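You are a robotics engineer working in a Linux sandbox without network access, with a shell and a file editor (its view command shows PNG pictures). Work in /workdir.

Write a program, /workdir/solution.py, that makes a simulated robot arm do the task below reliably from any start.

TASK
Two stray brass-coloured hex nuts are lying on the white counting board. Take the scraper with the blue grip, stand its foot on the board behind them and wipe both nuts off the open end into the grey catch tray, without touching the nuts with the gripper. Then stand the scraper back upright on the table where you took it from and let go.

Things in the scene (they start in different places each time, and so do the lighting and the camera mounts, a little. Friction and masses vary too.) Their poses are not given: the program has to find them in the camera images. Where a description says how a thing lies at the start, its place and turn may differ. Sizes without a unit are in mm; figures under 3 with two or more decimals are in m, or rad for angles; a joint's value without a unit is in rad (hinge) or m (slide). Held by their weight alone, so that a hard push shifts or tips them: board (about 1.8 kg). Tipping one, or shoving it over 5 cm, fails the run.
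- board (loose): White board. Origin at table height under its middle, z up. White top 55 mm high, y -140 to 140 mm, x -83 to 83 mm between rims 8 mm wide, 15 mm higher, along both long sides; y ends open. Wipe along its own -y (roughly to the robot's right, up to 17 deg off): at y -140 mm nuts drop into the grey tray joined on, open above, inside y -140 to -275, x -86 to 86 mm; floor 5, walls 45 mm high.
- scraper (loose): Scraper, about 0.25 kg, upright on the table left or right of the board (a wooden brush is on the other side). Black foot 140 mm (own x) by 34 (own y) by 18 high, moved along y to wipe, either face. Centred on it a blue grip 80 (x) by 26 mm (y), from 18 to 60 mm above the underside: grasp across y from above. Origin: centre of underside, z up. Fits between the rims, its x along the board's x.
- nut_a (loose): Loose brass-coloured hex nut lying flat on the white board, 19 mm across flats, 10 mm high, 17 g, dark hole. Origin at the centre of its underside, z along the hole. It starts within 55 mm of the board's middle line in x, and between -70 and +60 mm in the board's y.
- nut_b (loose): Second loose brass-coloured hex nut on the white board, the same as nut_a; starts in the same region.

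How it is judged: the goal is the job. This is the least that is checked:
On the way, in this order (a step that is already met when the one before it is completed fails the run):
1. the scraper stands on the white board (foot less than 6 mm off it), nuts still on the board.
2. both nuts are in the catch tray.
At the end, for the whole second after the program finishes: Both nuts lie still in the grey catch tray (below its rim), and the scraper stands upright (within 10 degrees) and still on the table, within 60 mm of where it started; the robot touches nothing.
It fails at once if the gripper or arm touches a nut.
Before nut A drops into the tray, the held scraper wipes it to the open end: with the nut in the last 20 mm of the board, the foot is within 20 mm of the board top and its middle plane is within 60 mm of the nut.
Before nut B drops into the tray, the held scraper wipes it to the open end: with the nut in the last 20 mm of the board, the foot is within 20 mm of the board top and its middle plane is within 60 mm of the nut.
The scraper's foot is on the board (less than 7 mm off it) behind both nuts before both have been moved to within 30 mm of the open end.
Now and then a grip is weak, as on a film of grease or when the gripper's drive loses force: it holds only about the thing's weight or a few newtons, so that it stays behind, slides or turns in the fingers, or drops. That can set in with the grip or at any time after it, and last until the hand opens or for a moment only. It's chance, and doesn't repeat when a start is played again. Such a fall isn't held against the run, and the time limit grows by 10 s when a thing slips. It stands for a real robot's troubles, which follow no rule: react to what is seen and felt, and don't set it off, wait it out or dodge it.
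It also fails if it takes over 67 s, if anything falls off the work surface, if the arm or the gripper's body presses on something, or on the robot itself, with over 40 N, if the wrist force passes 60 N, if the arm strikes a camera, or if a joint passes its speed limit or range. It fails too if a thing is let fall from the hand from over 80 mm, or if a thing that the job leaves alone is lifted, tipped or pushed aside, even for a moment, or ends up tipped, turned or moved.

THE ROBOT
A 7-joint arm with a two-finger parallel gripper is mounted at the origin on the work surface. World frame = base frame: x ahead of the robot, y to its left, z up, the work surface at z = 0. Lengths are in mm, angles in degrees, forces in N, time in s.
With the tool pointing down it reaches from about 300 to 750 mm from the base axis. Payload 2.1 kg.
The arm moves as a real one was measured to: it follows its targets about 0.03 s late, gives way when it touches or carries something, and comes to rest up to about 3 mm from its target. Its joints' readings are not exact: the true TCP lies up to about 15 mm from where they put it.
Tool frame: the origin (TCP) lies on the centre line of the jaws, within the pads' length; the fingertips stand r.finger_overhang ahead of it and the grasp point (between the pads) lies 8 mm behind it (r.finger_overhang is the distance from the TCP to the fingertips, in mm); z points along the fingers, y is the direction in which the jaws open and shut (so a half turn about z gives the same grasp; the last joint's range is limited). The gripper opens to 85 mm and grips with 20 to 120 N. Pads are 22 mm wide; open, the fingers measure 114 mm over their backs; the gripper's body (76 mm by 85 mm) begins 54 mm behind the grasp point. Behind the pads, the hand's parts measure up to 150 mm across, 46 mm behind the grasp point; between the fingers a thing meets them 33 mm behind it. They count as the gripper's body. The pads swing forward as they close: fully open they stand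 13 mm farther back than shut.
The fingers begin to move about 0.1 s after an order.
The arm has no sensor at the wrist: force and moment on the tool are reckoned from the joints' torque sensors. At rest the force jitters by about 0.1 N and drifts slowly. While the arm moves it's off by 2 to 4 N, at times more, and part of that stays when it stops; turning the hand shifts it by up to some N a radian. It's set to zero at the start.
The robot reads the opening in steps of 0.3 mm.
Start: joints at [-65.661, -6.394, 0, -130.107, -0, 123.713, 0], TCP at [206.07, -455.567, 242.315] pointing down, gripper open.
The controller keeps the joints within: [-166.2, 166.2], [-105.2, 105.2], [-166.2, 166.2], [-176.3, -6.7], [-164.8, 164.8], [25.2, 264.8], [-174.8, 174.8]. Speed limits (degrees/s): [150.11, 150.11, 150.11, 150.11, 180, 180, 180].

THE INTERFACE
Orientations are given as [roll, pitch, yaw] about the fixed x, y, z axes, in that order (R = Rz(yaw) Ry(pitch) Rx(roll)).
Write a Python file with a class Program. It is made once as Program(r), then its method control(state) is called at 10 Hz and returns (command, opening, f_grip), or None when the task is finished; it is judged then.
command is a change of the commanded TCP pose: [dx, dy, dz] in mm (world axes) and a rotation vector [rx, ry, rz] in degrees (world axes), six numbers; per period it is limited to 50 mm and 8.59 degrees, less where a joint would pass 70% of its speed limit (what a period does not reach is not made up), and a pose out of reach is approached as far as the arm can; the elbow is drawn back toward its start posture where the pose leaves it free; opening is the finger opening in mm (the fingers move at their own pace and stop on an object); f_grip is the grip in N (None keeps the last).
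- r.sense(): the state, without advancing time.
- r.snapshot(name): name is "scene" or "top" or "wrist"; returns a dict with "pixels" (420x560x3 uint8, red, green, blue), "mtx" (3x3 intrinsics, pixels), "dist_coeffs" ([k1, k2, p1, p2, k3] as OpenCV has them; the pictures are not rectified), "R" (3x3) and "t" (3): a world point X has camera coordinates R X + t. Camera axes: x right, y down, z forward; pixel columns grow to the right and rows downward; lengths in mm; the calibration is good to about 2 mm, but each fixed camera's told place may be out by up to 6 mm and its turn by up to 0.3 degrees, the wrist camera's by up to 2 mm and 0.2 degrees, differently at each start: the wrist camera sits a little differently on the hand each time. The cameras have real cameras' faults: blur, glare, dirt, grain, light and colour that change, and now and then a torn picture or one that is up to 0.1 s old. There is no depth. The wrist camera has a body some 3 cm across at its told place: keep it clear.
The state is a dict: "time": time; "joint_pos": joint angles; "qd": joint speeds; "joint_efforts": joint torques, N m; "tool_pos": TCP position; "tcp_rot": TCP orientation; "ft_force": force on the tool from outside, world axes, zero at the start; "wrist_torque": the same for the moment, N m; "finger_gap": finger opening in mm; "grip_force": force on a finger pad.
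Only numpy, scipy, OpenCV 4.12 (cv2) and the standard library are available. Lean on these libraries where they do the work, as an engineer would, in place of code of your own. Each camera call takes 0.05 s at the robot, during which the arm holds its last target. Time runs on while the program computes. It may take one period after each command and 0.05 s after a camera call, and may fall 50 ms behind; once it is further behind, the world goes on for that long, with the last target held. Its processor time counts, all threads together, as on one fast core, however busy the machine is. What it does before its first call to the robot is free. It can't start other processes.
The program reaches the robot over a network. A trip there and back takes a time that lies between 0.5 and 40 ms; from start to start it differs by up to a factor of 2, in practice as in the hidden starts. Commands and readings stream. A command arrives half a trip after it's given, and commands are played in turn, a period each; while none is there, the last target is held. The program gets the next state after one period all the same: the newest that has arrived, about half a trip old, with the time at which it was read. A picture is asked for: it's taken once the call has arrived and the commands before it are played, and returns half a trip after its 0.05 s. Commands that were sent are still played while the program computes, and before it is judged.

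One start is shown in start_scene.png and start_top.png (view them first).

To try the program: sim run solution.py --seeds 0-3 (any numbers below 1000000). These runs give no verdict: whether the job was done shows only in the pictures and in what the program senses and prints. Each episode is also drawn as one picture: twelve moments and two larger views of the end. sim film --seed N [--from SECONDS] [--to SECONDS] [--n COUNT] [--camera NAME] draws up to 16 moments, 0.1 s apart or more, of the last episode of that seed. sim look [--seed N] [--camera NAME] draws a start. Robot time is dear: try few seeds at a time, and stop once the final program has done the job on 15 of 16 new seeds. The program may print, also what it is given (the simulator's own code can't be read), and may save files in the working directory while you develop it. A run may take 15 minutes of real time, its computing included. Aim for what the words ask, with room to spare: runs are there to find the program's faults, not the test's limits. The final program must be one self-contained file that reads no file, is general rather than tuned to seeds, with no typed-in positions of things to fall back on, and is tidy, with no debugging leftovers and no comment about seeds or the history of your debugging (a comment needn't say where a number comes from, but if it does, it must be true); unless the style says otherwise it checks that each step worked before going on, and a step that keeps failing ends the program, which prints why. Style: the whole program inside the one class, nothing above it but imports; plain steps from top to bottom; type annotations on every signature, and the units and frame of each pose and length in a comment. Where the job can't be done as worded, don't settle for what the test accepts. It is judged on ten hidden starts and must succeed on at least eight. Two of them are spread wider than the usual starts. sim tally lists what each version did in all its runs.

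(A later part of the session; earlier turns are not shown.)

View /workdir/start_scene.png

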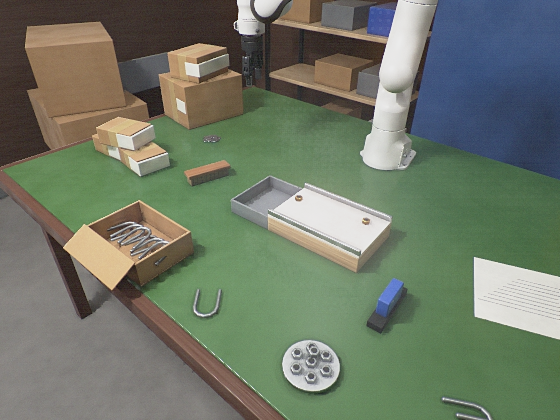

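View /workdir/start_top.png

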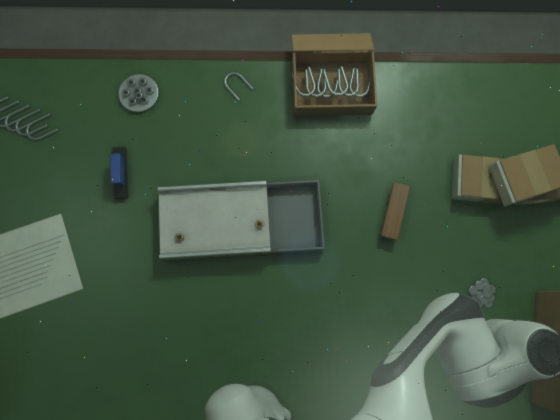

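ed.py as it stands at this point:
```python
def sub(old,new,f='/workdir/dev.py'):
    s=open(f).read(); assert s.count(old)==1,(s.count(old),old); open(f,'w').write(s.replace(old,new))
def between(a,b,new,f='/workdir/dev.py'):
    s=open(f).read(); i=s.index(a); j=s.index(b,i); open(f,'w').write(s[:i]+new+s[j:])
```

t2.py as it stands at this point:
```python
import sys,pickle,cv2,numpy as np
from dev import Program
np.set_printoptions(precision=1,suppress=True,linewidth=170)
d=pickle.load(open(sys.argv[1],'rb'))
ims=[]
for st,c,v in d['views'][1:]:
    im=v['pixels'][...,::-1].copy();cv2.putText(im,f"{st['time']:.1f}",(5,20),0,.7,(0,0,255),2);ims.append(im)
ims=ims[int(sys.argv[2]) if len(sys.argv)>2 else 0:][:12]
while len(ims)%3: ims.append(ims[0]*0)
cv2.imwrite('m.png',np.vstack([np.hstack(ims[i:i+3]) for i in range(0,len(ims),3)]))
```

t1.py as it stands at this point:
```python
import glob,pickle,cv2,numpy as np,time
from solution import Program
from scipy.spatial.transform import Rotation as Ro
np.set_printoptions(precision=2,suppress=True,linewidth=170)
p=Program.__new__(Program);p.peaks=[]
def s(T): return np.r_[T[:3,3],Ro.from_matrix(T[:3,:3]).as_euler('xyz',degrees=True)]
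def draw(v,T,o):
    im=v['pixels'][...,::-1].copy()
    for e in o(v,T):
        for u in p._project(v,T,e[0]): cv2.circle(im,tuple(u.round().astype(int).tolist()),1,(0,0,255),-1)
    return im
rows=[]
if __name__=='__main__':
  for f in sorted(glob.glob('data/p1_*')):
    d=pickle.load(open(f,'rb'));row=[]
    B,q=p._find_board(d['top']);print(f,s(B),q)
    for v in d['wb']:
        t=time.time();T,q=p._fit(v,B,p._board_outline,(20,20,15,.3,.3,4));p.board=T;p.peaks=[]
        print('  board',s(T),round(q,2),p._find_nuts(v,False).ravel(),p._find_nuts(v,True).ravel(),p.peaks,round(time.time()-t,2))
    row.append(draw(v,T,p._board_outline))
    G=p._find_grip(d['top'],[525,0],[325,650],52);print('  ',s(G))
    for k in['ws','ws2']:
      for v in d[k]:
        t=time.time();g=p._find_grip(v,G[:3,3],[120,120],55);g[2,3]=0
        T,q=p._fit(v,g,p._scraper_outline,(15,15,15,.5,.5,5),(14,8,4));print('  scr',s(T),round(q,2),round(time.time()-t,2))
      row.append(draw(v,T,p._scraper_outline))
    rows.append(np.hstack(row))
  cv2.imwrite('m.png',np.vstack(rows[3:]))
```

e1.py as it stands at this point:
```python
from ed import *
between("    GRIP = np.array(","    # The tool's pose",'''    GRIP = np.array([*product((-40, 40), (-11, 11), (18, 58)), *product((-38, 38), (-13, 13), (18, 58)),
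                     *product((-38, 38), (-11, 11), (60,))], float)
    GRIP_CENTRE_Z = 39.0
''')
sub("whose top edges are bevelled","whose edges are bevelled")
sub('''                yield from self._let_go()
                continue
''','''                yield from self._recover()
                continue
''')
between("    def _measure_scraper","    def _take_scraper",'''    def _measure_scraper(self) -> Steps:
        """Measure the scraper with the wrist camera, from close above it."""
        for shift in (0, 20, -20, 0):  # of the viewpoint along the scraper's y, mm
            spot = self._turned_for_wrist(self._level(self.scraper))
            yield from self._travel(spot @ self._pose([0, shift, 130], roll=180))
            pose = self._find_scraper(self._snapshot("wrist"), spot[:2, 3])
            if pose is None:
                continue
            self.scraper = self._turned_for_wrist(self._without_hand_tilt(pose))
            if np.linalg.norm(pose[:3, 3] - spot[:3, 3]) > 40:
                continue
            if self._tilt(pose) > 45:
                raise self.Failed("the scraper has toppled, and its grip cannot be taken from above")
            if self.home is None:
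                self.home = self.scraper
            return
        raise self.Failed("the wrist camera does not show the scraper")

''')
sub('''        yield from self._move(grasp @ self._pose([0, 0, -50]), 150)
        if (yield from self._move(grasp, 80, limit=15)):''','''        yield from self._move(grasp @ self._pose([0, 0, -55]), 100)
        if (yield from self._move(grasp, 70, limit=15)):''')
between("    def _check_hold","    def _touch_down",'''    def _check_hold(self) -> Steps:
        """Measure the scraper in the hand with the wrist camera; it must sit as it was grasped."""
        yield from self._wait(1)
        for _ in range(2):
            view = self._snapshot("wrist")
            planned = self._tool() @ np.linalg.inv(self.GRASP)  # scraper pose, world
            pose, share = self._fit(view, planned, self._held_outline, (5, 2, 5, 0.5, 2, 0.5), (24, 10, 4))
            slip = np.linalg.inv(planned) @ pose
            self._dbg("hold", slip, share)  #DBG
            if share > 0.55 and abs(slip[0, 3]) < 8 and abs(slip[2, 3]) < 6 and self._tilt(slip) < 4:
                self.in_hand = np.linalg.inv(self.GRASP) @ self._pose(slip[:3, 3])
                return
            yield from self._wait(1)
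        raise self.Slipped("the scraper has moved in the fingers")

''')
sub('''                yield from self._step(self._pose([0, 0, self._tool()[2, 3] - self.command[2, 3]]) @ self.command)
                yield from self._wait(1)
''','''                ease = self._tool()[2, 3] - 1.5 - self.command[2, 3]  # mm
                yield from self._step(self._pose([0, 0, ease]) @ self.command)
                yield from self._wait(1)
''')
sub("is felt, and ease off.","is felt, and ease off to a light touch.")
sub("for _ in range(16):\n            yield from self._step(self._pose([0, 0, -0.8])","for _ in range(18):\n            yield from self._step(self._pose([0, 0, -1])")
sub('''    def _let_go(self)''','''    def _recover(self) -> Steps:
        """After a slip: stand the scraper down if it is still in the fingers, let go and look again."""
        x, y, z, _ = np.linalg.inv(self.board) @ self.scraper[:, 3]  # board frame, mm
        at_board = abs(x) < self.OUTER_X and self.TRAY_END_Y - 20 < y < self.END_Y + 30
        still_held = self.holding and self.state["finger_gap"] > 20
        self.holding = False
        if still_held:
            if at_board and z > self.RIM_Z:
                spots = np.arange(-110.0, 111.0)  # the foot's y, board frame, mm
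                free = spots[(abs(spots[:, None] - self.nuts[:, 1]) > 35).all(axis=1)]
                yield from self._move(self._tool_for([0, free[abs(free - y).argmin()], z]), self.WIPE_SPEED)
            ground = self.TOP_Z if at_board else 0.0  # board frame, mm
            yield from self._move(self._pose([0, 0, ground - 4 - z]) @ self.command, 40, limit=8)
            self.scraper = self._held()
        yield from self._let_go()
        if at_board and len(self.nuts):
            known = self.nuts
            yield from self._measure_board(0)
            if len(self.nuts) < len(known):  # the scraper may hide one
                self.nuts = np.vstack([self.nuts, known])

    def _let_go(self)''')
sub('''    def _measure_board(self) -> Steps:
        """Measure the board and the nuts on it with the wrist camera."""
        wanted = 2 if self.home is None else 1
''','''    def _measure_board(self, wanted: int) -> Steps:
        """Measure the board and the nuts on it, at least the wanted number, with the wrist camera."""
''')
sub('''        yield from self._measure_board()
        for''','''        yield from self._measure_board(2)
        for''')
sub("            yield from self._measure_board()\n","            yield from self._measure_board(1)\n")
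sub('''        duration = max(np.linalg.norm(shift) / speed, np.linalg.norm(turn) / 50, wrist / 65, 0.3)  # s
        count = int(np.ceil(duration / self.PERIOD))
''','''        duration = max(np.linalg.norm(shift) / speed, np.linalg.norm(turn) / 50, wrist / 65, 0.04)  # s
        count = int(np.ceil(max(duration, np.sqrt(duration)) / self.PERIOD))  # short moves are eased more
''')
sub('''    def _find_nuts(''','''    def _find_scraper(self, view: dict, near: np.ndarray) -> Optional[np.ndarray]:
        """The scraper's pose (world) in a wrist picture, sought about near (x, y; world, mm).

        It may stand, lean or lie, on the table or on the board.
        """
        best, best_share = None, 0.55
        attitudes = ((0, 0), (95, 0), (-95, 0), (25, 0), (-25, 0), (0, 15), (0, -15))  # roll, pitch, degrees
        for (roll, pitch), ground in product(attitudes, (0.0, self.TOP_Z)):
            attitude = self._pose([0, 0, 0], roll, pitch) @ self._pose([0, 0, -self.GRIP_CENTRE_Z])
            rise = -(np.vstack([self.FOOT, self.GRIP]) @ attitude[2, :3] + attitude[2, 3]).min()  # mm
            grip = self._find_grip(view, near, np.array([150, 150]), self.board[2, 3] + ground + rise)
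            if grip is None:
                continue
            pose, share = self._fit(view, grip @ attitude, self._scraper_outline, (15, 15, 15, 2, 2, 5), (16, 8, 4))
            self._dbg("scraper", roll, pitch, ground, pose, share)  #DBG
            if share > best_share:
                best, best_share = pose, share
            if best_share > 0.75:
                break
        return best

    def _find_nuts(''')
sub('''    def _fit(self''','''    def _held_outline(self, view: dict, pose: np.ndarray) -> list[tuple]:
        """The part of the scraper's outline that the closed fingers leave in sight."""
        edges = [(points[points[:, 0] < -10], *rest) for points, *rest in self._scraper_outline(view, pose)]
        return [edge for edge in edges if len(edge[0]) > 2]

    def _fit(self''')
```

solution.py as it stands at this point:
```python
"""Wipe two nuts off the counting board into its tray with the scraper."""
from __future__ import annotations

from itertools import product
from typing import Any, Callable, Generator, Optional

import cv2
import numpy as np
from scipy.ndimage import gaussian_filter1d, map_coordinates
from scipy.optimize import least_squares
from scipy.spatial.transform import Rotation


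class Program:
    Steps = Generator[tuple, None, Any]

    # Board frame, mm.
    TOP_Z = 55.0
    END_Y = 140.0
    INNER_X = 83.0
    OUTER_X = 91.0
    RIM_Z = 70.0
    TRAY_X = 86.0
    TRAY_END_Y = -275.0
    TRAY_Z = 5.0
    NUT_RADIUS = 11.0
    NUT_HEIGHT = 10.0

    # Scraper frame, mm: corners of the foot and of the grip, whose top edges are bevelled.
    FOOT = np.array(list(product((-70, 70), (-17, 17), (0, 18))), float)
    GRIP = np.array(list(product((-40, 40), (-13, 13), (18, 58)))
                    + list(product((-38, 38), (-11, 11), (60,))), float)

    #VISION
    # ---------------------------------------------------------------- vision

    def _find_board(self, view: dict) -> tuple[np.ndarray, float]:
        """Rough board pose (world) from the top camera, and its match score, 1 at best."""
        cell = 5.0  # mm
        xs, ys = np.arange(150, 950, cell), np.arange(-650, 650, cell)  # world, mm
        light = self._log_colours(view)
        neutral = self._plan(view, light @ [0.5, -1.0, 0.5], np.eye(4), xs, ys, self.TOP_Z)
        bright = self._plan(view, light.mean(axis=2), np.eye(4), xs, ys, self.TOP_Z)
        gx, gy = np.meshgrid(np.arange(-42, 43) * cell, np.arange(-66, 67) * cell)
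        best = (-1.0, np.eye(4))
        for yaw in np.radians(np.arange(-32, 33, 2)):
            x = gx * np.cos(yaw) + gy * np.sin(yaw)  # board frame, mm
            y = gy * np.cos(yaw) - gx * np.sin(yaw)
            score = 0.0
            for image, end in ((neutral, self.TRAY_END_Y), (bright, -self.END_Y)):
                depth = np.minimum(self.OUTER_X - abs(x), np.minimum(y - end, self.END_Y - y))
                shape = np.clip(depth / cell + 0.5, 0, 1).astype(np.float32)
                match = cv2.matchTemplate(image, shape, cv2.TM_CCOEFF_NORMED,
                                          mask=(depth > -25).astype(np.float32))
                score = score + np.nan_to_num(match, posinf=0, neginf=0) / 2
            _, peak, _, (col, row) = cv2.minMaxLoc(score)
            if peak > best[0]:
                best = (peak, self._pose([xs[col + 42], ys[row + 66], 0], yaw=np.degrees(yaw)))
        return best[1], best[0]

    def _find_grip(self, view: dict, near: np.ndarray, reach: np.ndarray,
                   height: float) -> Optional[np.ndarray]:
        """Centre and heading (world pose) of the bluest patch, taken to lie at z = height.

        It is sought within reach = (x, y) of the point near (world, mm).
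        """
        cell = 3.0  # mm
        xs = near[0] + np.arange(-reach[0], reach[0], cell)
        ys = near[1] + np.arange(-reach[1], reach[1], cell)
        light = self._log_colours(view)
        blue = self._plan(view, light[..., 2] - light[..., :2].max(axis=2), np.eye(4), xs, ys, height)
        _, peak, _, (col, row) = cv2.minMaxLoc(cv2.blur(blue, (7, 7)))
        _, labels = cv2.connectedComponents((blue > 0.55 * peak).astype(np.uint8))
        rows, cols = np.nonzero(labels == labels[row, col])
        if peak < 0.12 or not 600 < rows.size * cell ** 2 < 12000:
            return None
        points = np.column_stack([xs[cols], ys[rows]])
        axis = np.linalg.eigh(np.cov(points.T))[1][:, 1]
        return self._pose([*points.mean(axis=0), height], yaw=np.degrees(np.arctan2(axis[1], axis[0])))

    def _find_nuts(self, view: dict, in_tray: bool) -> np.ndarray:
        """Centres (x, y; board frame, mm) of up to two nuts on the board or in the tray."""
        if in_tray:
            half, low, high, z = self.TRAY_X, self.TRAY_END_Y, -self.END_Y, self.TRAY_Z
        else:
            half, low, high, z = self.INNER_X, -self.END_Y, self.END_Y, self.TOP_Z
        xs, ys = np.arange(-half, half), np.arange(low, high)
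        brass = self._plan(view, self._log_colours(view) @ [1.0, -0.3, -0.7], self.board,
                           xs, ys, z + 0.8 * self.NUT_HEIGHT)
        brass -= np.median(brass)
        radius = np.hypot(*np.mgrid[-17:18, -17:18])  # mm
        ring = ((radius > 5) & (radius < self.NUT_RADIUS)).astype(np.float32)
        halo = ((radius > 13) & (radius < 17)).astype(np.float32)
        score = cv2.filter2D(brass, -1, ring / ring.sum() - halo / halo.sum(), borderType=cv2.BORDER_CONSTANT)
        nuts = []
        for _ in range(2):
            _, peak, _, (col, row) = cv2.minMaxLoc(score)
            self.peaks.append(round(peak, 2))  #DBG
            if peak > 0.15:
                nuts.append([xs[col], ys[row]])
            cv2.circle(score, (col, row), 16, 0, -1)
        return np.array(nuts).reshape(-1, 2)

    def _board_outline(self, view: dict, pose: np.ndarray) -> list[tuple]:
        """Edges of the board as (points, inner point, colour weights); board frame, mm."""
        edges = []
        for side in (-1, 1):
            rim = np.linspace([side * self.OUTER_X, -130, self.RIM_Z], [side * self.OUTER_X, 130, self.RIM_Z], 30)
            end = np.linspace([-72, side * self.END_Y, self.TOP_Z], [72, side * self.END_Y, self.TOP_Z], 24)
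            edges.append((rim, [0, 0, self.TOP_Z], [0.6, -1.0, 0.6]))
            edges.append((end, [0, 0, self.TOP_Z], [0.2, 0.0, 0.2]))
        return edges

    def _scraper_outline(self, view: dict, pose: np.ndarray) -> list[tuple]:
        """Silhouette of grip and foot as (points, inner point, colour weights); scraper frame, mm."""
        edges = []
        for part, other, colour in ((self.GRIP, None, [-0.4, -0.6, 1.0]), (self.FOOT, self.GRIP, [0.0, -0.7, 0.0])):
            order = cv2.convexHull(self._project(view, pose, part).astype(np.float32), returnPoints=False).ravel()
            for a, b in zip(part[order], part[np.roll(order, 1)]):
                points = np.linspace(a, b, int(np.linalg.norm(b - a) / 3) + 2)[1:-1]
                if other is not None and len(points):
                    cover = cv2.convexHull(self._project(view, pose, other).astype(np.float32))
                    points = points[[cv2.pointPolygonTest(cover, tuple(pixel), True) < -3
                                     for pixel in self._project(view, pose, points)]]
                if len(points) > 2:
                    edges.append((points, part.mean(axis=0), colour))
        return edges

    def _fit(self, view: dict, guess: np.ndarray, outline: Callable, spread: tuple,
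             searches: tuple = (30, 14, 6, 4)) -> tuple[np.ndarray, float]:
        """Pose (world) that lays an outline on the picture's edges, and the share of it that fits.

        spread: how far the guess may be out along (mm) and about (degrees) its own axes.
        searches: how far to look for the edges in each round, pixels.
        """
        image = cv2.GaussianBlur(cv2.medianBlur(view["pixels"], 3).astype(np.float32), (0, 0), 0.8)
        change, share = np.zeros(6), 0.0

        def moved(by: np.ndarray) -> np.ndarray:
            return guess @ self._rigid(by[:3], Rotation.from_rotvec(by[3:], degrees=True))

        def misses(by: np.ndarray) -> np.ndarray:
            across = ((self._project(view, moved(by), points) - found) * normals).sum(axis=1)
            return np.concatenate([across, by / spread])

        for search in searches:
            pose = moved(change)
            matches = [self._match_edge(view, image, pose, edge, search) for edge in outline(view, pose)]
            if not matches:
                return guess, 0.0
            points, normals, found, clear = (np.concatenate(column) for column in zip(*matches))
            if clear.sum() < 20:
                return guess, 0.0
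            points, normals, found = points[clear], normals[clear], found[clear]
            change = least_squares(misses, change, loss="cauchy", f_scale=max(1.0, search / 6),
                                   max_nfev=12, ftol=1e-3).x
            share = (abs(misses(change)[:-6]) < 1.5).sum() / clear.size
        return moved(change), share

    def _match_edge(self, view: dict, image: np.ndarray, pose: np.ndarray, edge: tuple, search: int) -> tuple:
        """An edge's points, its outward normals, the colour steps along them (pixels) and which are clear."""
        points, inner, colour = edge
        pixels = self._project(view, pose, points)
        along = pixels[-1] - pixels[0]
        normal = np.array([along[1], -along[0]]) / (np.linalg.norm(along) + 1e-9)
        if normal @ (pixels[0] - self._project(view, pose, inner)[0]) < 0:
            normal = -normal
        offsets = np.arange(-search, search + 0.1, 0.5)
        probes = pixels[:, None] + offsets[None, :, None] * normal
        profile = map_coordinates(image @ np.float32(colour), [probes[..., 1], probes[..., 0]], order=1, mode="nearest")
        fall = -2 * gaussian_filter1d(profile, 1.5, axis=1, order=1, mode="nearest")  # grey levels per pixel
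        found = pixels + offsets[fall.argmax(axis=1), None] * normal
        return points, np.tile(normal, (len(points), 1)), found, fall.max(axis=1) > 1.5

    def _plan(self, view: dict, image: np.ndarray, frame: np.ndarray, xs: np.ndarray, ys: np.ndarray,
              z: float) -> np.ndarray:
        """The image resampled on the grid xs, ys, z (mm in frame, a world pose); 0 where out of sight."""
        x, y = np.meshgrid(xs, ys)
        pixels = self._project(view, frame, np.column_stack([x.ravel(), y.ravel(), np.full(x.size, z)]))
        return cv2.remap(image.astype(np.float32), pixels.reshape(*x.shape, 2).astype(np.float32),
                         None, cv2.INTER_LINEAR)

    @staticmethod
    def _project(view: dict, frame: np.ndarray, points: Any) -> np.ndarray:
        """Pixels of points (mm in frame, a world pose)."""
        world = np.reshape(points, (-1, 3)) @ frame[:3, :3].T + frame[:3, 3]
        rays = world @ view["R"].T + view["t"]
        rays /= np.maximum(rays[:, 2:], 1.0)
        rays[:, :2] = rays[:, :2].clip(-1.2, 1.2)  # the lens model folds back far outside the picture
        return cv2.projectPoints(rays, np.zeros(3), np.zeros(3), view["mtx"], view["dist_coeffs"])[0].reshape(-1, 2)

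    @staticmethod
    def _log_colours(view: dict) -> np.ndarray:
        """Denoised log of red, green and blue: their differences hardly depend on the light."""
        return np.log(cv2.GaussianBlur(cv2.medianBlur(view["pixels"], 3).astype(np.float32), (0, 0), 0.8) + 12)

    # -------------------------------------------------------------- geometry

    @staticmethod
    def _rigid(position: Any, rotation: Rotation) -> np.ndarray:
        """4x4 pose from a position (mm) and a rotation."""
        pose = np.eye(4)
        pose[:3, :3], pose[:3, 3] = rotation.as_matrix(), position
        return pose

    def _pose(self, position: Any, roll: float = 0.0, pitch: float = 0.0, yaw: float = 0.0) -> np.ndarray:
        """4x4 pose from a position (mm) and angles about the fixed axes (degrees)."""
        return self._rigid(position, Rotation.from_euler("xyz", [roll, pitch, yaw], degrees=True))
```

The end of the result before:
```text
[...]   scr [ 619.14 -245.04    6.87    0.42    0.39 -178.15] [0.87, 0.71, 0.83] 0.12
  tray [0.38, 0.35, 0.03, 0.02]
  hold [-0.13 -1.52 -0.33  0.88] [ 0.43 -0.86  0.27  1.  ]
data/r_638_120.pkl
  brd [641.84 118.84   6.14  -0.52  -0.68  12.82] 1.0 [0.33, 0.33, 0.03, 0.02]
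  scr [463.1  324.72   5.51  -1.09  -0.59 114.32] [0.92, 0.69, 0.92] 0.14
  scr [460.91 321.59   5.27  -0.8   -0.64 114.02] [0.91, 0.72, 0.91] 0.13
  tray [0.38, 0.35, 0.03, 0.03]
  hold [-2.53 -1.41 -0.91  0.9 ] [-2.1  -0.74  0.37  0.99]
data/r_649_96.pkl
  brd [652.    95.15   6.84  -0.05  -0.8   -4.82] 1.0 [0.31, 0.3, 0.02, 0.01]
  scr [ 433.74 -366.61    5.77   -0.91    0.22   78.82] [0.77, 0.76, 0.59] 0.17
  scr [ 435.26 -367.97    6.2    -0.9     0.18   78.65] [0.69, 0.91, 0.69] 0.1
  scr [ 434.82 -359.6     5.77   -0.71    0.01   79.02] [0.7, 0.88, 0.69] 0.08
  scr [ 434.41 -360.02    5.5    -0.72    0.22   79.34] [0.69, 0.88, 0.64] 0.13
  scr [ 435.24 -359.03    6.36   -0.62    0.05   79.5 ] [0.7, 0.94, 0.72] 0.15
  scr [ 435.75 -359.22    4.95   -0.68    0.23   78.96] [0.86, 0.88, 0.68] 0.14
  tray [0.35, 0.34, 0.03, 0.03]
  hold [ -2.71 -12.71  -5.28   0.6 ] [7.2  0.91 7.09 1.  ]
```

```bash
cd /workdir; cat > e3.py <<'E'
from ed import *
sub("if peak > 0.12:\n                nuts","if peak > 0.1:\n                nuts")
sub('''        radius = np.hypot(''','''        brass = np.maximum(brass, np.median(brass))  # else whatever borders on the blue grip stands out
        radius = np.hypot(''')
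sub('''                if len(self.nuts):
                    yield from self._stand_behind_nuts()
                    yield from self._wipe()
''','''                while len(self.nuts):
                    wipes += 1
                    if wipes > 4:
                        raise self.Failed("a nut is still on the board after four wipes")
                    yield from self._stand_behind_nuts()
                    yield from self._wipe()
''')
sub('''        for _ in range(6):
            try:''','''        wipes = 0
        for _ in range(6):
            try:''')
sub('''        yield from self._lift()

    def _put_back''','''        yield from self._lift()
        self.nuts = self._find_nuts(self._snapshot("wrist"), in_tray=False)

    def _put_back''')
sub("draw it back onto the board and lift it.","draw it back, lift it and look for nuts left behind.")
sub('''        yield from self._carry(self._route(self._held()) + [self.board @ self._pose([x, y, self.CARRY_Z])])
        yield from self._check_hold()
''','''        yield from self._carry(self.board @ self._pose([x, y, self.CARRY_Z]))
''')
sub('''        yield from self._carry(self._route(self.home) + [above])
        yield from self._check_hold()
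''','''        yield from self._carry(above)
''')
between("    def _route(","    def _held(",'''    def _carry(self, goal: np.ndarray) -> Steps:
        """Carry the scraper to goal (its pose, world), along the board's middle line where it crosses the board.

        The hold is checked on the way, so that a sunken foot cannot push a nut off the wrong end.
        """
        start, end = ((np.linalg.inv(self.board) @ pose)[1, 3] for pose in (self._held(), goal))  # board y, mm
        stops = [y for y in self.STOPS_Y if min(start, end) < y < max(start, end) and abs(y - end) > 25]
        waypoints = [self.board @ self._pose([0, y, self.CARRY_Z]) for y in sorted(stops, reverse=bool(end < start))]
        for waypoint in waypoints + [goal]:
            if (yield from self._move(waypoint @ np.linalg.inv(self.in_hand), self.CARRY_SPEED, limit=15)):
                raise self.Slipped("the foot met something while it was carried")
            yield from self._check_hold()

''')
sub('''    WIPE_END_Y =''','''    STOPS_Y = (-315.0, -110.0, 55.0, 175.0)  # where the hold is checked, each over flat ground
    WIPE_END_Y =''')
between("        at_board = abs(x)","        still_held",'''        at_board = abs(x) < self.OUTER_X and self.TRAY_END_Y - 25 < y < self.END_Y + 25
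''')
sub('''            if at_board and z > self.RIM_Z:
''','''            if at_board and abs(y) > self.END_Y - self.FOOT_HALF_Y and z > self.RIM_Z:
''')
sub('''                yield from self._move(self._tool_for([0, free[abs(free - y).argmin()], z]), self.WIPE_SPEED)
''','''                yield from self._move(self._tool_for([x, y, z + 20]), self.WIPE_SPEED)
                y, z = free[abs(free - y).argmin()], z + 20
                yield from self._move(self._tool_for([0, y, z]), self.CARRY_SPEED, limit=15)
''')
E
python3 e3.py; cat > t6.py <<'E'
import sys,glob,pickle,cv2,numpy as np,time
from dev import Program
p=Program.__new__(Program)
for f in sorted(glob.glob('data/r_*')):
    d=pickle.load(open(f,'rb'));p.board=d['board'];o=[]
    for st,c,v in d['views'][1:]:
        p.state=st;tool=p._tool();L=[];p._dbg=lambda *a:L.append(a)
        if abs((np.linalg.inv(p.board)@tool)[1,3])<160:
            p._find_nuts(v,False);o.append((round(st['time']),L[0][2],L[1][2]))
    F=np.array([s['ft_force'] for s,c,op in d['log'] if op==0 and s['tool_pos'][2]>112])
    print(f,o,max(np.linalg.norm(F[k:]-F[:-k],axis=1).max() for k in range(1,20)).round(1))
E
python3 t6.py
```

```text
data/r_428_168.pkl [(3, 0.32, 0.19), (13, 0.35, 0.3), (20, 0.06, 0.05), (21, 0.06, 0.05), (32, 0.02, 0.01)] 6.9
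data/r_444_140.pkl [(3, 0.23, 0.14), (13, 0.18, 0.05), (20, 0.05, 0.04), (20, 0.05, 0.04), (31, 0.03, 0.03)] 7.6
data/r_462_205.pkl [(4, 0.33, 0.31), (14, 0.37, 0.27), (21, 0.09, 0.05), (22, 0.09, 0.05), (31, 0.02, 0.02)] 6.4
data/r_498_30.pkl [(3, 0.22, 0.2), (13, 0.24, 0.22), (20, 0.04, 0.03), (21, 0.04, 0.03), (29, 0.02, 0.02)] 6.4
data/r_508_83.pkl [(3, 0.33, 0.32), (11, 0.35, 0.29), (18, 0.07, 0.07), (18, 0.05, 0.05), (27, 0.03, 0.02)] 6.5
data/r_510_81.pkl [(3, 0.37, 0.35), (10, 0.34, 0.22), (17, 0.33, 0.29), (18, 0.3, 0.26), (27, 0.01, 0.01)] 7.0
data/r_567_189.pkl [(4, 0.27, 0.24), (10, 0.25, 0.12), (17, 0.03, 0.03), (17, 0.03, 0.02), (25, 0.03, 0.03)] 6.1
data/r_607_154.pkl [(3, 0.36, 0.34), (13, 0.12, 0.04), (21, 0.02, 0.01), (21, 0.0, 0.0), (29, 0.02, 0.02)] 6.9
data/r_638_120.pkl [(4, 0.33, 0.33), (12, 0.31, 0.25), (19, 0.06, 0.05), (19, 0.06, 0.05), (29, 0.03, 0.02)] 5.8
data/r_649_96.pkl [(3, 0.31, 0.3), (21, 0.33, 0.26), (28, 0.05, 0.05), (28, 0.05, 0.05), (67, 0.03, 0.02)] 8.5
```

```bash
cd /workdir; python3 t2.py data/r_510_81.pkl 3; python3 - <<'E'
import pickle,numpy as np
from dev import Program
p=Program.__new__(Program)
for f,i in(('r_510_81',7),('r_462_205',7)):
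    d=pickle.load(open(f'data/{f}.pkl','rb'));p.board=d['board'];p.state,c,v=d['views'][i];p._find_nuts(v,False)
E
```

View /workdir/m.png

```text
17.9 nut peak False 0.3 37.0 -47.0
17.9 nut peak False 0.26 71.0 43.0
21.6 nut peak False 0.09 45.0 -20.0
21.6 nut peak False 0.05 46.0 -37.0
```

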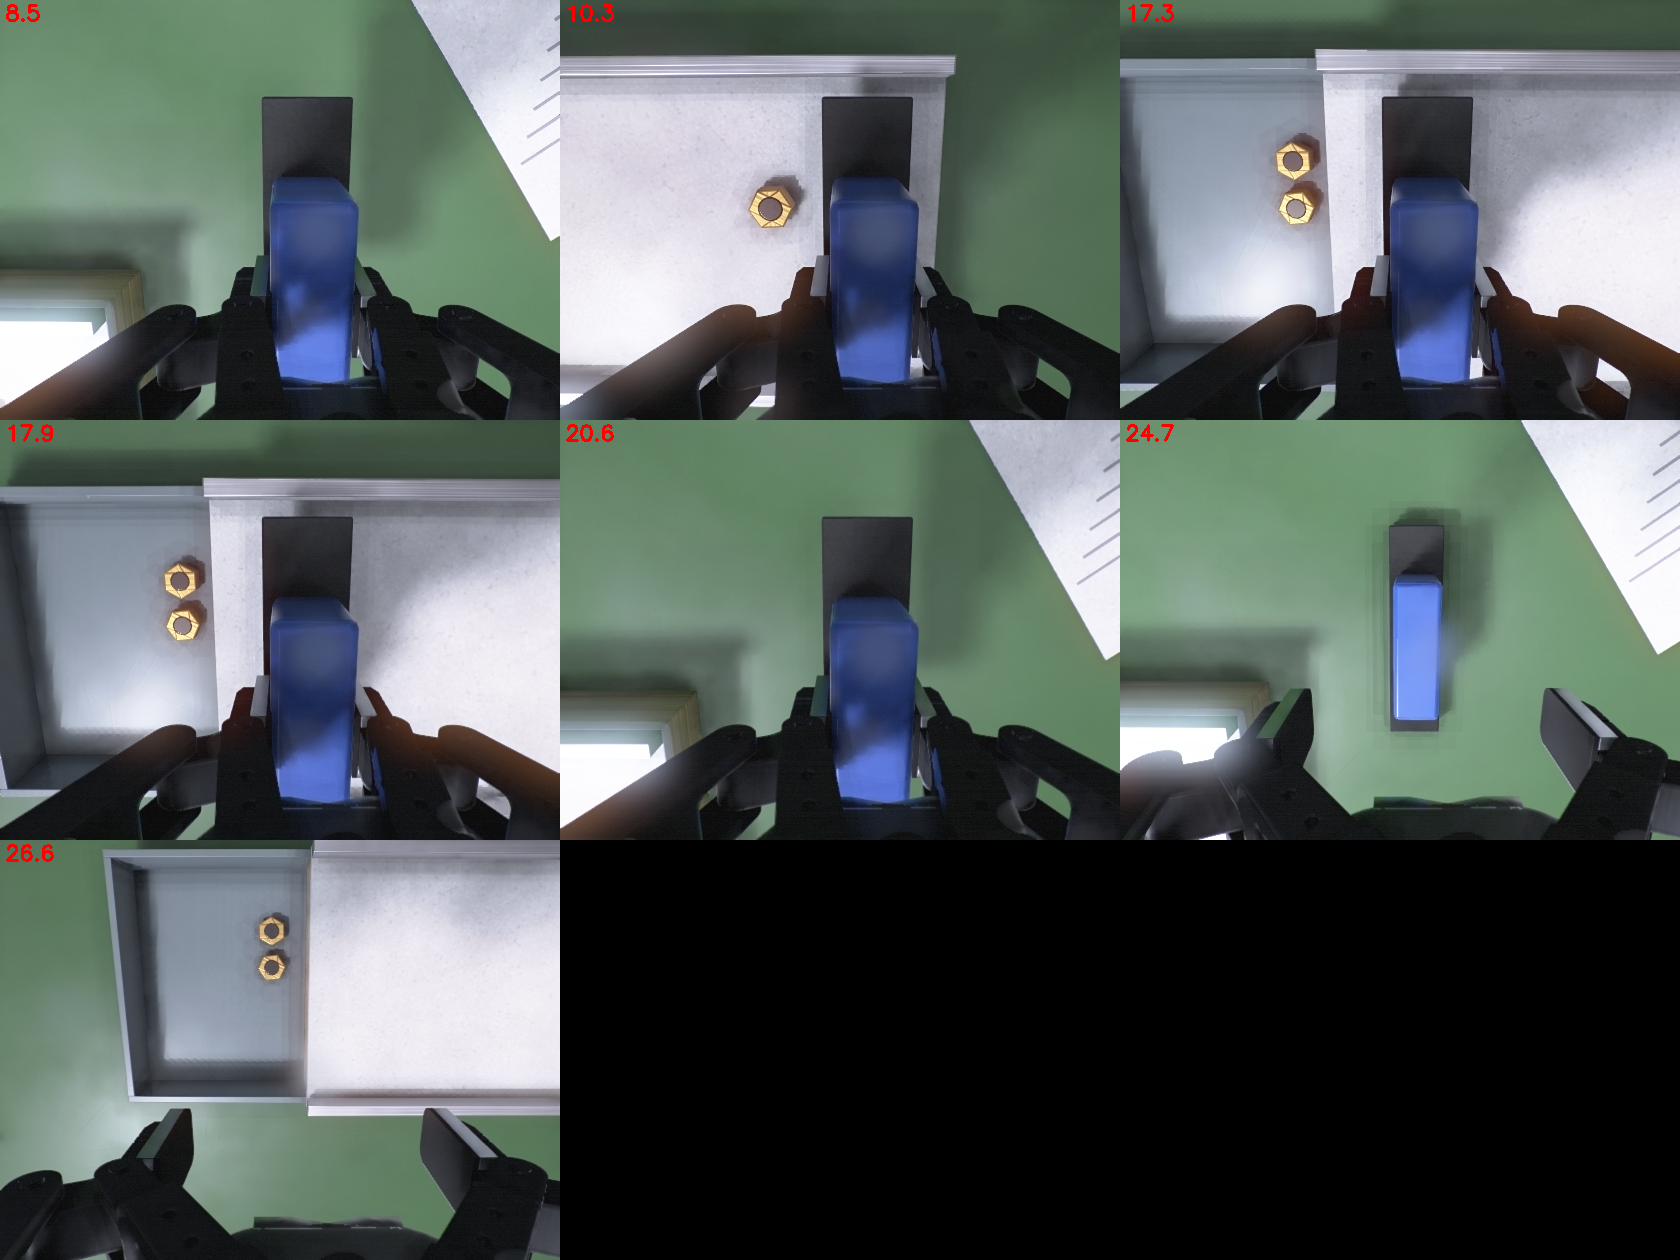

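```bash
cd /workdir; cat > e4.py <<'E'
from ed import *
sub('''        self.nuts = self._find_nuts(self._snapshot("wrist"), in_tray=False)

    def _put''','''        left = self._find_nuts(self._snapshot("wrist"), in_tray=False)
        self.nuts = left[left[:, 0] < 15]  # the fingers hide the rest of the board

    def _put''')
E
python3 e4.py
cat > inj.txt <<'E'

    _inner = control
    fired = None
    def control(self, state):
        import os
        if self.holding and self.fired is None:
            x, y, z, _ = np.linalg.inv(self.board) @ self.scraper[:, 3]
            if COND:
                self.fired = state["time"]; print("INJECT", state["time"], round(x), round(y), round(z))
        active = self.fired is not None and state["time"] - self.fired < 0.45
        if self.fired is not None and 0.35 < state["time"] - self.fired < 0.45 and LOST:
            state = dict(state, finger_gap=10.0)
        out = self._inner(state)
        if out and active and state["time"] - self.fired < OPEN_FOR:
            return out[0], 33.0, out[2]
        return out
E
cat > mk.sh <<'E'
# name cond lost open_for
(cat dev.py; sed "s/COND/$2/; s/LOST/$3/; s/OPEN_FOR/$4/" inj.txt) > $1.py
E
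sh mk.sh ia "z>75 and -420<y<-380" True 0.25
sh mk.sh ib "z>75 and -95<y<-60" False 0.25
sh mk.sh ic "z>75 and 200<y<260" True 0.25
F='hold.* \(0\.[89].*\|1\.0\)$\|drawn\|nut peak'
sim run ia.py --seeds 13 | grep -v "$F"; sim run ib.py --seeds 9 | grep -v "$F"; sim run ic.py --seeds 18 | grep -v "$F"
```

```text
seed 13: ran (17.24 s, 1.86 s of it while the program computed)
  peaks (forces smoothed over 0.04 s; joint_speed as a share of its limit): {'wrist_N': 5.07, 'joint_speed': 0.3}
  printed:
    3.3 board [464.1, 204.6, 4.7, -0.1, -0.3, -7.7] 1.0
    5.7 scraper 0 0 0.0 0 [431.0, -392.1, 5.0, -1.0, 0.7, 79.5] 1.0
    5.7 scraper 0 0 0.0 -7 [429.9, -397.3, 4.5, -0.8, -0.7, 79.5] 0.85
    5.7 scraper 0 0 0.0 7 [431.0, -392.1, 5.0, -0.9, 0.7, 79.5] 1.0
    INJECT 10.9917 16 -408 79
    11.4 s: the scraper has left the fingers; taking the scraper again.
    13.5 scraper 0 0 0.0 0 [394.7, -208.1, 1.9, 0.4, -0.7, -173.2] 0.42
    13.5 scraper 0 0 0.0 -7 [397.5, -207.4, 4.2, 0.7, -1.5, -173.6] 0.43
    13.5 scraper 0 0 0.0 7 [395.7, -207.7, 3.2, 0.5, -1.1, -173.5] 0.49
    13.5 scraper 0 0 55.0 0 [375.3, -188.2, 60.7, -0.8, -0.3, -173.3] 0.39
    13.5 scraper 0 0 55.0 -7 [399.1, -185.6, 60.0, -0.9, 1.2, -173.0] 0.45
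    13.5 scraper 0 0 55.0 7 [375.5, -188.2, 60.8, -0.8, -0.0, -173.3] 0.39
    13.5 scraper 95 0 0.0 0 [404.1, -253.1, 26.2, 108.6, 0.2, -173.2] 0.45
    13.5 scraper 95 0 55.0 0 [403.0, -251.5, 32.6, 109.2, 0.0, -173.6] 0.44
    13.5 scraper -95 0 0.0 0 [394.0, -171.5, 22.4, -96.1, 0.6, -173.1] 0.76
    13.5 scraper -95 0 55.0 0 [394.0, -171.5, 22.8, -96.4, 0.4, -173.1] 0.76
    13.5 scraper 25 0 0.0 0 [403.2, -239.3, -12.2, 38.6, 1.3, -173.1] 0.55
    13.5 scraper 25 0 55.0 0 [401.8, -236.5, -5.8, 36.9, -0.1, -173.3] 0.51
    13.5 scraper -25 0 0.0 0 [393.1, -182.9, 0.3, -35.7, -2.8, -173.5] 0.61
    13.5 scraper -25 0 55.0 0 [394.3, -181.8, 24.1, -22.5, -3.8, -173.9] 0.55
    13.5 scraper 0 15 0.0 0 [393.9, -195.8, -4.3, -17.0, -0.3, -173.4] 0.55
    13.5 scraper 0 15 55.0 0 [395.1, -181.4, 27.9, -20.1, 15.7, -170.6] 0.52
    13.5 scraper 0 -15 0.0 0 [392.2, -195.7, -1.5, -16.0, -6.6, -174.7] 0.55
    13.5 scraper 0 -15 55.0 0 [393.1, -181.6, 29.4, -20.0, -6.0, -174.1] 0.59
    15.2 scraper 0 0 0.0 0 [393.9, -202.8, 10.8, -4.1, -0.3, -172.8] 0.35
    15.2 scraper 0 0 0.0 -7 [395.5, -202.8, 10.3, -3.9, 0.9, -172.6] 0.35
    15.2 scraper 0 0 0.0 7 [389.2, -203.6, 9.2, -4.1, -1.7, -173.0] 0.39
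    15.2 scraper 0 0 55.0 0 [378.0, -202.2, 54.9, 5.1, 0.1, -173.7] 0.24
    15.2 scraper 0 0 55.0 -7 [391.9, -200.5, 55.7, 4.9, 1.8, -173.6] 0.32
    15.2 scraper 0 0 55.0 7 [374.2, -202.7, 54.9, 5.3, 0.1, -173.5] 0.25
    15.2 scraper 95 0 0.0 0 [405.0, -249.8, 17.3, 98.0, 1.2, -172.5] 0.46
    15.2 scraper 95 0 55.0 0 [405.4, -251.7, 15.7, 99.3, -1.1, -173.8] 0.46
    15.2 scraper -95 0 0.0 0 [393.8, -173.7, 15.2, -83.9, 3.8, -173.0] 0.77
    15.2 scraper -95 0 55.0 0 [392.5, -173.6, 19.5, -84.0, 0.4, -173.2] 0.77
    15.2 scraper 25 0 0.0 0 [405.2, -237.7, -14.3, 40.0, 5.1, -172.3] 0.52
    15.2 scraper 25 0 55.0 0 [423.6, -223.2, 22.0, 29.4, -2.7, -174.1] 0.29
    15.2 scraper -25 0 0.0 0 [392.4, -188.2, -0.9, -27.4, -3.5, -173.3] 0.52
    15.2 scraper -25 0 55.0 0 [394.6, -174.1, 12.6, -82.5, 4.9, -172.7] 0.74
    15.2 scraper 0 15 0.0 0 [392.5, -202.4, -1.2, -8.6, -7.1, -174.1] 0.47
    15.2 scraper 0 15 55.0 0 [396.4, -187.0, 70.8, -3.7, 2.9, -173.0] 0.37
    15.2 scraper 0 -15 0.0 0 [392.3, -202.4, 10.9, -4.8, -8.6, -174.3] 0.41
    15.2 scraper 0 -15 55.0 0 [366.2, -191.3, 44.8, -10.7, 1.6, -173.0] 0.45
    Stopped: the scraper has toppled, and its grip cannot be taken from above.
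    /workdir/data/r_463_205.pkl
1 run
seed 9: ran (41.32 s, 1.18 s of it while the program computed)
  peaks (forces smoothed over 0.04 s; joint_speed as a share of its limit): {'wrist_N': 14.93, 'joint_speed': 0.38}
  printed:
    2.9 board [500.5, 28.0, 4.6, -0.3, -0.3, 10.1] 1.0
    5.1 scraper 0 0 0.0 0 [383.8, -461.0, 5.8, 1.0, 0.3, 152.6] 0.89
    5.1 scraper 0 0 0.0 -7 [388.3, -463.3, 5.9, 1.0, -1.5, 152.7] 0.74
    5.1 scraper 0 0 0.0 7 [383.8, -461.1, 5.9, 1.1, 0.4, 152.6] 0.9
    INJECT 12.5917 -1 -87 79
    13.5 hold [1.0, 2.5, -20.9, 0.5, -1.7, -0.1] 0.75
    13.6 s: the scraper has moved in the fingers; taking the scraper again.
    16.1 board [500.7, 29.0, 5.2, -0.3, -0.5, 10.1] 1.0
    17.1 scraper 0 0 0.0 0 [517.8, 67.4, 9.2, 0.2, 0.3, -169.8] 0.24
    17.1 scraper 0 0 0.0 -7 [518.0, 67.2, 9.9, 0.4, 0.6, -169.3] 0.26
    17.1 scraper 0 0 0.0 7 [503.8, 64.2, 8.2, -0.6, 0.7, -171.8] 0.24
    17.1 scraper 0 0 55.0 0 [493.4, 67.2, 61.2, -2.0, 0.3, -169.7] 0.4
    17.1 scraper 0 0 55.0 -7 [503.0, 72.6, 62.4, -0.2, 1.2, -176.0] 0.27
    17.1 scraper 0 0 55.0 7 [492.0, 74.7, 62.1, -1.3, 0.2, -170.4] 0.56
    17.1 scraper 95 0 0.0 0 [518.3, 33.0, 55.1, 99.0, -0.4, -170.7] 0.34
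    17.1 scraper 95 0 55.0 0 [506.1, 30.1, 74.2, 99.9, 0.9, -169.5] 0.4
    17.1 scraper -95 0 0.0 0 [497.6, 107.8, 53.5, -104.8, -3.1, -172.2] 0.39
    17.1 scraper -95 0 55.0 0 [491.2, 108.8, 73.2, -93.3, 1.1, -169.3] 0.42
    17.1 scraper 25 0 0.0 0 [498.0, 63.5, 53.4, 12.0, 4.6, -169.5] 0.41
    17.1 scraper 25 0 55.0 0 [498.8, 65.3, 70.5, 8.9, 6.7, -170.5] 0.49
    17.1 scraper -25 0 0.0 0 [491.0, 82.0, 63.8, -18.1, 0.8, -169.3] 0.9
    24.2 touch [-1.2, 120.8, 55.3, 0.2, 0.2, -0.0] [-197.9, 580.3, 66.9, 0.9, -0.7, 37.5]
    36.0 touch [-198.4, -458.6, -0.7, -0.9, 0.3, -37.4] [-1.7, 1.6, 0.1, 0.3, 0.1, 0.1]
    38.1 scraper 0 0 0.0 0 [383.9, -456.8, 5.7, 0.9, 0.7, 153.0] 0.89
    38.1 scraper 0 0 0.0 -7 [389.4, -459.7, 4.4, 1.2, -1.5, 153.0] 0.65
    38.1 scraper 0 0 0.0 7 [383.9, -456.8, 5.6, 1.0, 0.7, 153.0] 0.89
    Done: both nuts are in the tray and the scraper is back.
    /workdir/data/r_498_30.pkl
1 run
seed 18: ran (40.3 s, 0.69 s of it while the program computed)
  peaks (forces smoothed over 0.04 s; joint_speed as a share of its limit): {'wrist_N': 6.16, 'joint_speed': 0.36}
  printed:
    3.1 board [446.6, 138.6, 5.0, -0.0, -0.4, -13.9] 0.98
    5.8 scraper 0 0 0.0 0 [483.3, 480.0, 4.8, -1.6, -0.1, 98.9] 0.8
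    5.8 scraper 0 0 0.0 -7 [483.5, 478.6, 6.7, -1.5, 0.0, 98.9] 0.92
    5.8 scraper 0 0 0.0 7 [482.3, 486.2, 5.4, -1.5, -0.4, 99.0] 0.74
    INJECT 11.0167 -24 255 79
    11.4 s: the scraper has left the fingers; taking the scraper again.
    13.5 scraper 0 0 0.0 0 [478.8, 336.9, 5.1, -0.3, 1.1, -165.1] 0.92
    13.5 scraper 0 0 0.0 -7 [487.8, 339.2, 6.9, -0.2, 0.6, -165.1] 0.7
    13.5 scraper 0 0 0.0 7 [478.9, 337.0, 5.0, -0.4, 1.2, -165.1] 0.94
    14.5 scraper 0 0 0.0 0 [477.9, 337.4, 5.1, -0.2, 1.2, -165.0] 0.92
    14.5 scraper 0 0 0.0 -7 [485.6, 339.5, 5.1, -0.2, 0.5, -165.0] 0.7
    14.5 scraper 0 0 0.0 7 [477.9, 337.5, 5.3, -0.2, 1.4, -164.9] 0.91
    19.5 hold [1.9, 1.5, -0.1, 0.1, 0.1, -0.2] 0.77
    21.8 touch [-1.6, 102.0, 56.2, -0.1, 0.3, 0.1] [-234.8, 47.9, 55.9, -0.7, 1.3, -112.7]
    30.0 hold [1.2, 2.2, 0.2, 0.1, -0.0, -0.2] 0.77
    34.1 touch [-47.6, 336.2, 3.0, -1.2, -0.0, 112.9] [-1.2, 0.5, 1.2, 0.0, 0.1, 0.1]
    36.3 scraper 0 0 0.0 0 [480.9, 478.8, 4.0, -1.9, -0.4, 98.8] 0.72
    36.3 scraper 0 0 0.0 -7 [480.9, 476.9, 7.4, -1.1, -0.3, 98.9] 0.84
    36.3 scraper 0 0 0.0 7 [479.9, 485.0, 6.1, -1.6, 0.2, 98.9] 0.58
    Done: both nuts are in the tray and the scraper is back.
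    /workdir/data/r_445_139.pkl
1 run
```

```bash
cd /workdir; cat > e5.py <<'E'
from ed import *
sub("300.0, 170.0, 70.0","300.0, 105.0, 70.0")
sub("(20, 20, 15, 0.5, 0.5, 4)","(20, 20, 15, 1.5, 1.5, 4)")
between("    def _survey(","    def _measure_board",'''    def _survey(self) -> Steps:
        """Find the board and the scraper roughly, with the fixed cameras."""
        centre, reach = np.array([525, 0]), np.array([350, 700])  # where the hand can work: x, y, world, mm
        height = 52.0  # of the part of the grip that they see, mm
        for _ in range(5):
            view = self._snapshot("top")
            self.board, score = self._find_board(view)
            grip = self._find_grip(view, centre, reach, height)
            if grip is None:  # the arm may hide it from above
                grip = self._find_grip(self._snapshot("scene"), centre, reach, height)
            yield from self._wait(1)
            if score > 0.55 and grip is not None:
                self.scraper = grip @ self._pose([0, 0, -height])
                return
        raise self.Failed("the fixed cameras do not show both the board and the scraper")

''')
sub("        if peak < 0.12 or","        self.pk = peak, rows.size * 9  #DBG\n        if peak < 0.18 or")
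between("        for _ in range(3):\n            yield from self._move(target, self.FREE","    def _move(",'''        yield from self._move(target, self.FREE_SPEED)
        yield from self._wait(3)
        self.command = self._tool()

''')
sub('''        yield from self._wait(1)
        for _ in range(2):
            view = self._snapshot("wrist")
''','''        yield from self._wait(1)
        if self.state["grip_force"] < self.GRIP_FORCE / 3:
            raise self.Slipped("the grip has lost its force")
        for _ in range(2):
            view = self._snapshot("wrist")
''')
sub('''            yield from self._move(self._tool_for([x, y_inside, self.TOP_Z + 4]), 40)
''','''            if (yield from self._move(self._tool_for([x, y_inside, self.TOP_Z + 4]), 40, limit=15)):
                raise self.Slipped("the foot met the end of the board")
''')
E
python3 e5.py; cat > t7.py <<'E'
import glob,pickle,numpy as np
from dev import Program
from t1 import s
p=Program.__new__(Program)
for f in sorted(glob.glob('data/p0_*')):
    d=pickle.load(open(f,'rb'));o=[]
    for k in('top','scene'):
        g=p._find_grip(d[k][0],np.array([525,0]),np.array([350,700]),52);o+=[None if g is None else s(g)[[0,1,5]].round(),np.round(p.pk,2)]
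    print(*o)
o=[]
for f in sorted(glob.glob('data/r_*')):
    d=pickle.load(open(f,'rb'))
    for st,c,v in d['views'][1:]:
        if st['finger_gap']>40 and st['tool_pos'][2]<170: p._find_grip(v,st['tool_pos'],[150,150],45);o.append(p.pk)
print(np.min(o,0),np.max(o,0))
E
python3 t7.py
sh mk.sh ia "z>75 and -420<y<-380" True 0.25
sh mk.sh ib "z>75 and -225<y<-195" True 0.25
sh mk.sh ic "not len(self.nuts) and 57<z<70" False 0.45
F='hold.* \(0\.[89].*\|1\.0\)$\|drawn\|nut peak\|scraper.* 0\.[0-5].\?$'
(sim run ia.py --seeds 13 | grep -v "$F"); sim run ib.py --seeds 12 | grep -v "$F"; sim run ic.py --seeds 15 | grep -v "$F"
```

```text
[ 575. -419. -172.] [   0.51 3195.  ] [ 586. -403. -139.] [   0.55 6219.  ]
[500. 419. 167.] [   0.53 2988.  ] [506. 424. 169.] [   0.4 2646. ]
[515. 462.  96.] [   0.37 2628.  ] [536. 460.  95.] [   0.48 5076.  ]
[576. 418.  93.] [   0.36 2547.  ] [595. 430.  85.] [   0.52 4977.  ]
[525. 477.  67.] [   0.52 2556.  ] [546. 471.  54.] [   0.41 3924.  ]
[ 575. -320.  135.] [   0.51 2502.  ] [ 588. -295.   70.] [   0.56 7101.  ]
[463. 322.  66.] [   0.47 2493.  ] [481. 331.  63.] [   0.25 3735.  ]
[ 428. -494.  165.] [   0.59 3195.  ] [ 447. -485. -138.] [   0.58 8073.  ]
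[389. 360.  93.] [   0.5 2448. ] [404. 369.  54.] [   0.5 5940. ]
[ 384. -337.  178.] [   0.47 2745.  ] [ 402. -324. -147.] [   0.47 6048.  ]
[ 488.  389. -170.] [   0.49 2925.  ] [ 513.  399. -169.] [   0.47 2889.  ]
[ 381. -449.  150.] [   0.42 2844.  ] [ 396. -425.   47.] [   0.52 7641.  ]
[   0.35 1449.  ] [   0.52 2763.  ]
seed 13: ran (17.92 s, 2.04 s of it while the program computed)
  peaks (forces smoothed over 0.04 s; joint_speed as a share of its limit): {'wrist_N': 5.19, 'joint_speed': 0.29}
  printed:
    3.4 board [464.5, 204.6, 4.6, -0.1, -0.7, -7.7] 1.0
    5.9 scraper 0 0 0.0 0 [430.9, -392.1, 5.0, -1.0, 0.7, 79.4] 1.0
    5.9 scraper 0 0 0.0 -7 [430.0, -397.0, 5.0, -0.8, -0.6, 79.5] 0.85
    5.9 scraper 0 0 0.0 7 [431.0, -392.2, 5.0, -0.9, 0.8, 79.5] 1.0
    INJECT 11.6667 16 -406 78
    12.1 s: the scraper has left the fingers; taking the scraper again.
    14.1 scraper -95 0 0.0 0 [369.1, -185.9, 22.4, -96.3, 0.8, 178.7] 0.76
    14.1 scraper -95 0 55.0 0 [369.1, -185.8, 23.1, -96.7, 1.2, 178.8] 0.77
    14.1 scraper 0 15 0.0 0 [366.6, -210.0, -5.6, -17.6, -3.0, 177.7] 0.62
    14.1 scraper 0 -15 0.0 0 [366.4, -209.9, -5.2, -17.5, -3.6, 177.8] 0.62
    15.9 scraper 95 0 55.0 0 [367.7, -187.9, 17.8, 83.6, -1.5, -1.2] 0.78
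    15.9 scraper -95 0 0.0 0 [368.5, -188.1, 14.6, -83.6, 3.8, 178.9] 0.77
    15.9 scraper 25 0 55.0 0 [366.7, -196.8, 23.5, 51.0, 0.7, -1.2] 0.68
    Stopped: the scraper has toppled, and its grip cannot be taken from above.
    /workdir/data/r_462_205.pkl
1 run
seed 12: ran (21.98 s, 3.67 s of it while the program computed)
  peaks (forces smoothed over 0.04 s; joint_speed as a share of its limit): {'wrist_N': 4.41, 'joint_speed': 0.33}
  printed:
    3.4 board [610.5, 152.5, 6.7, -0.2, -0.9, -10.6] 1.0
    5.2 scraper 0 0 0.0 0 [619.6, -245.5, 7.8, 0.3, 0.2, -178.3] 0.93
    5.2 scraper 0 0 0.0 -7 [625.8, -245.2, 8.1, 0.1, 0.4, -178.1] 0.66
    5.2 scraper 0 0 0.0 7 [619.6, -245.7, 7.8, 0.4, 0.2, -178.3] 0.91
    INJECT 11.55 -2 -219 79
    11.9 s: the scraper has left the fingers; taking the scraper again.
    14.3 board [610.7, 153.0, 7.1, -0.1, -1.1, -10.5] 1.0
    15.5 scraper -95 0 0.0 0 [587.6, -42.0, 29.0, -94.7, 0.8, 160.2] 0.61
    15.5 scraper -95 0 55.0 0 [587.4, -41.9, 29.8, -94.6, 0.7, 160.1] 0.61
    15.5 scraper -25 0 0.0 0 [586.5, -43.7, 21.0, -74.9, 1.4, 160.1] 0.61
    17.0 scraper -95 0 0.0 0 [587.6, -41.9, 29.4, -95.0, 1.5, 160.2] 0.62
    17.0 scraper -95 0 55.0 0 [586.9, -41.5, 30.0, -95.1, 3.9, 160.5] 0.61
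    18.7 scraper -95 0 0.0 0 [587.4, -42.1, 29.5, -94.9, -0.1, 160.1] 0.6
    18.7 scraper -25 0 0.0 0 [586.5, -43.3, 24.0, -81.7, 1.2, 160.1] 0.62
    20.0 scraper -95 0 0.0 0 [587.5, -42.1, 29.2, -94.7, 0.7, 160.2] 0.62
    20.0 scraper -95 0 55.0 0 [586.8, -41.6, 30.3, -94.8, 3.7, 160.4] 0.6
    20.0 scraper -25 0 0.0 0 [586.5, -43.8, 21.1, -75.3, 1.8, 160.2] 0.61
    Stopped: the wrist camera does not show the scraper.
    /workdir/data/r_606_154.pkl
1 run
seed 15: ran (36.4 s, 0.72 s of it while the program computed)
  peaks (forces smoothed over 0.04 s; joint_speed as a share of its limit): {'wrist_N': 15.63, 'joint_speed': 0.32}
  printed:
    3.0 board [513.3, 79.0, 5.2, -0.1, -0.9, -15.2] 1.0
    4.5 scraper 0 0 0.0 0 [452.5, 361.2, 5.7, -1.0, 0.4, 164.7] 0.93
    4.5 scraper 0 0 0.0 -7 [457.4, 359.8, 5.9, -0.8, -1.1, 164.7] 0.84
    4.5 scraper 0 0 0.0 7 [452.3, 361.2, 6.1, -0.9, 0.4, 164.7] 0.94
    12.9 touch [-1.4, 103.9, 55.4, -0.0, 0.1, 0.0] [128.6, -148.6, 56.4, -1.1, -0.4, 0.1]
    INJECT 17.8083 -1 -95 59
    18.1 s: the grip has lost its force; taking the scraper again.
    20.6 scraper 0 0 0.0 -7 [517.6, -20.5, 8.6, 1.1, 2.1, 165.7] 0.6
    20.6 scraper 0 0 55.0 0 [490.1, -11.3, 60.3, -0.2, 0.6, 165.5] 0.99
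    20.6 scraper 0 0 55.0 -7 [497.2, -13.1, 61.3, -0.3, 2.1, 165.5] 0.81
    20.6 scraper 0 0 55.0 7 [490.0, -11.2, 60.6, -0.3, 0.7, 165.5] 0.99
    27.2 hold [-0.6, -0.1, -1.6, 0.1, -0.2, 0.0] 0.78
    31.1 touch [-130.3, 252.4, 2.7, 0.9, 0.4, -0.1] [-0.2, -1.4, -0.1, -0.1, -0.0, 0.0]
    33.1 scraper 0 0 0.0 0 [452.3, 357.6, 6.2, -1.0, 0.6, 164.7] 0.95
    33.1 scraper 0 0 0.0 -7 [458.2, 356.0, 7.0, -1.0, -0.6, 164.7] 0.73
    33.1 scraper 0 0 0.0 7 [452.3, 357.6, 6.3, -1.0, 0.5, 164.7] 0.94
    Done: both nuts are in the tray and the scraper is back.
    /workdir/data/r_510_80.pkl
1 run
```

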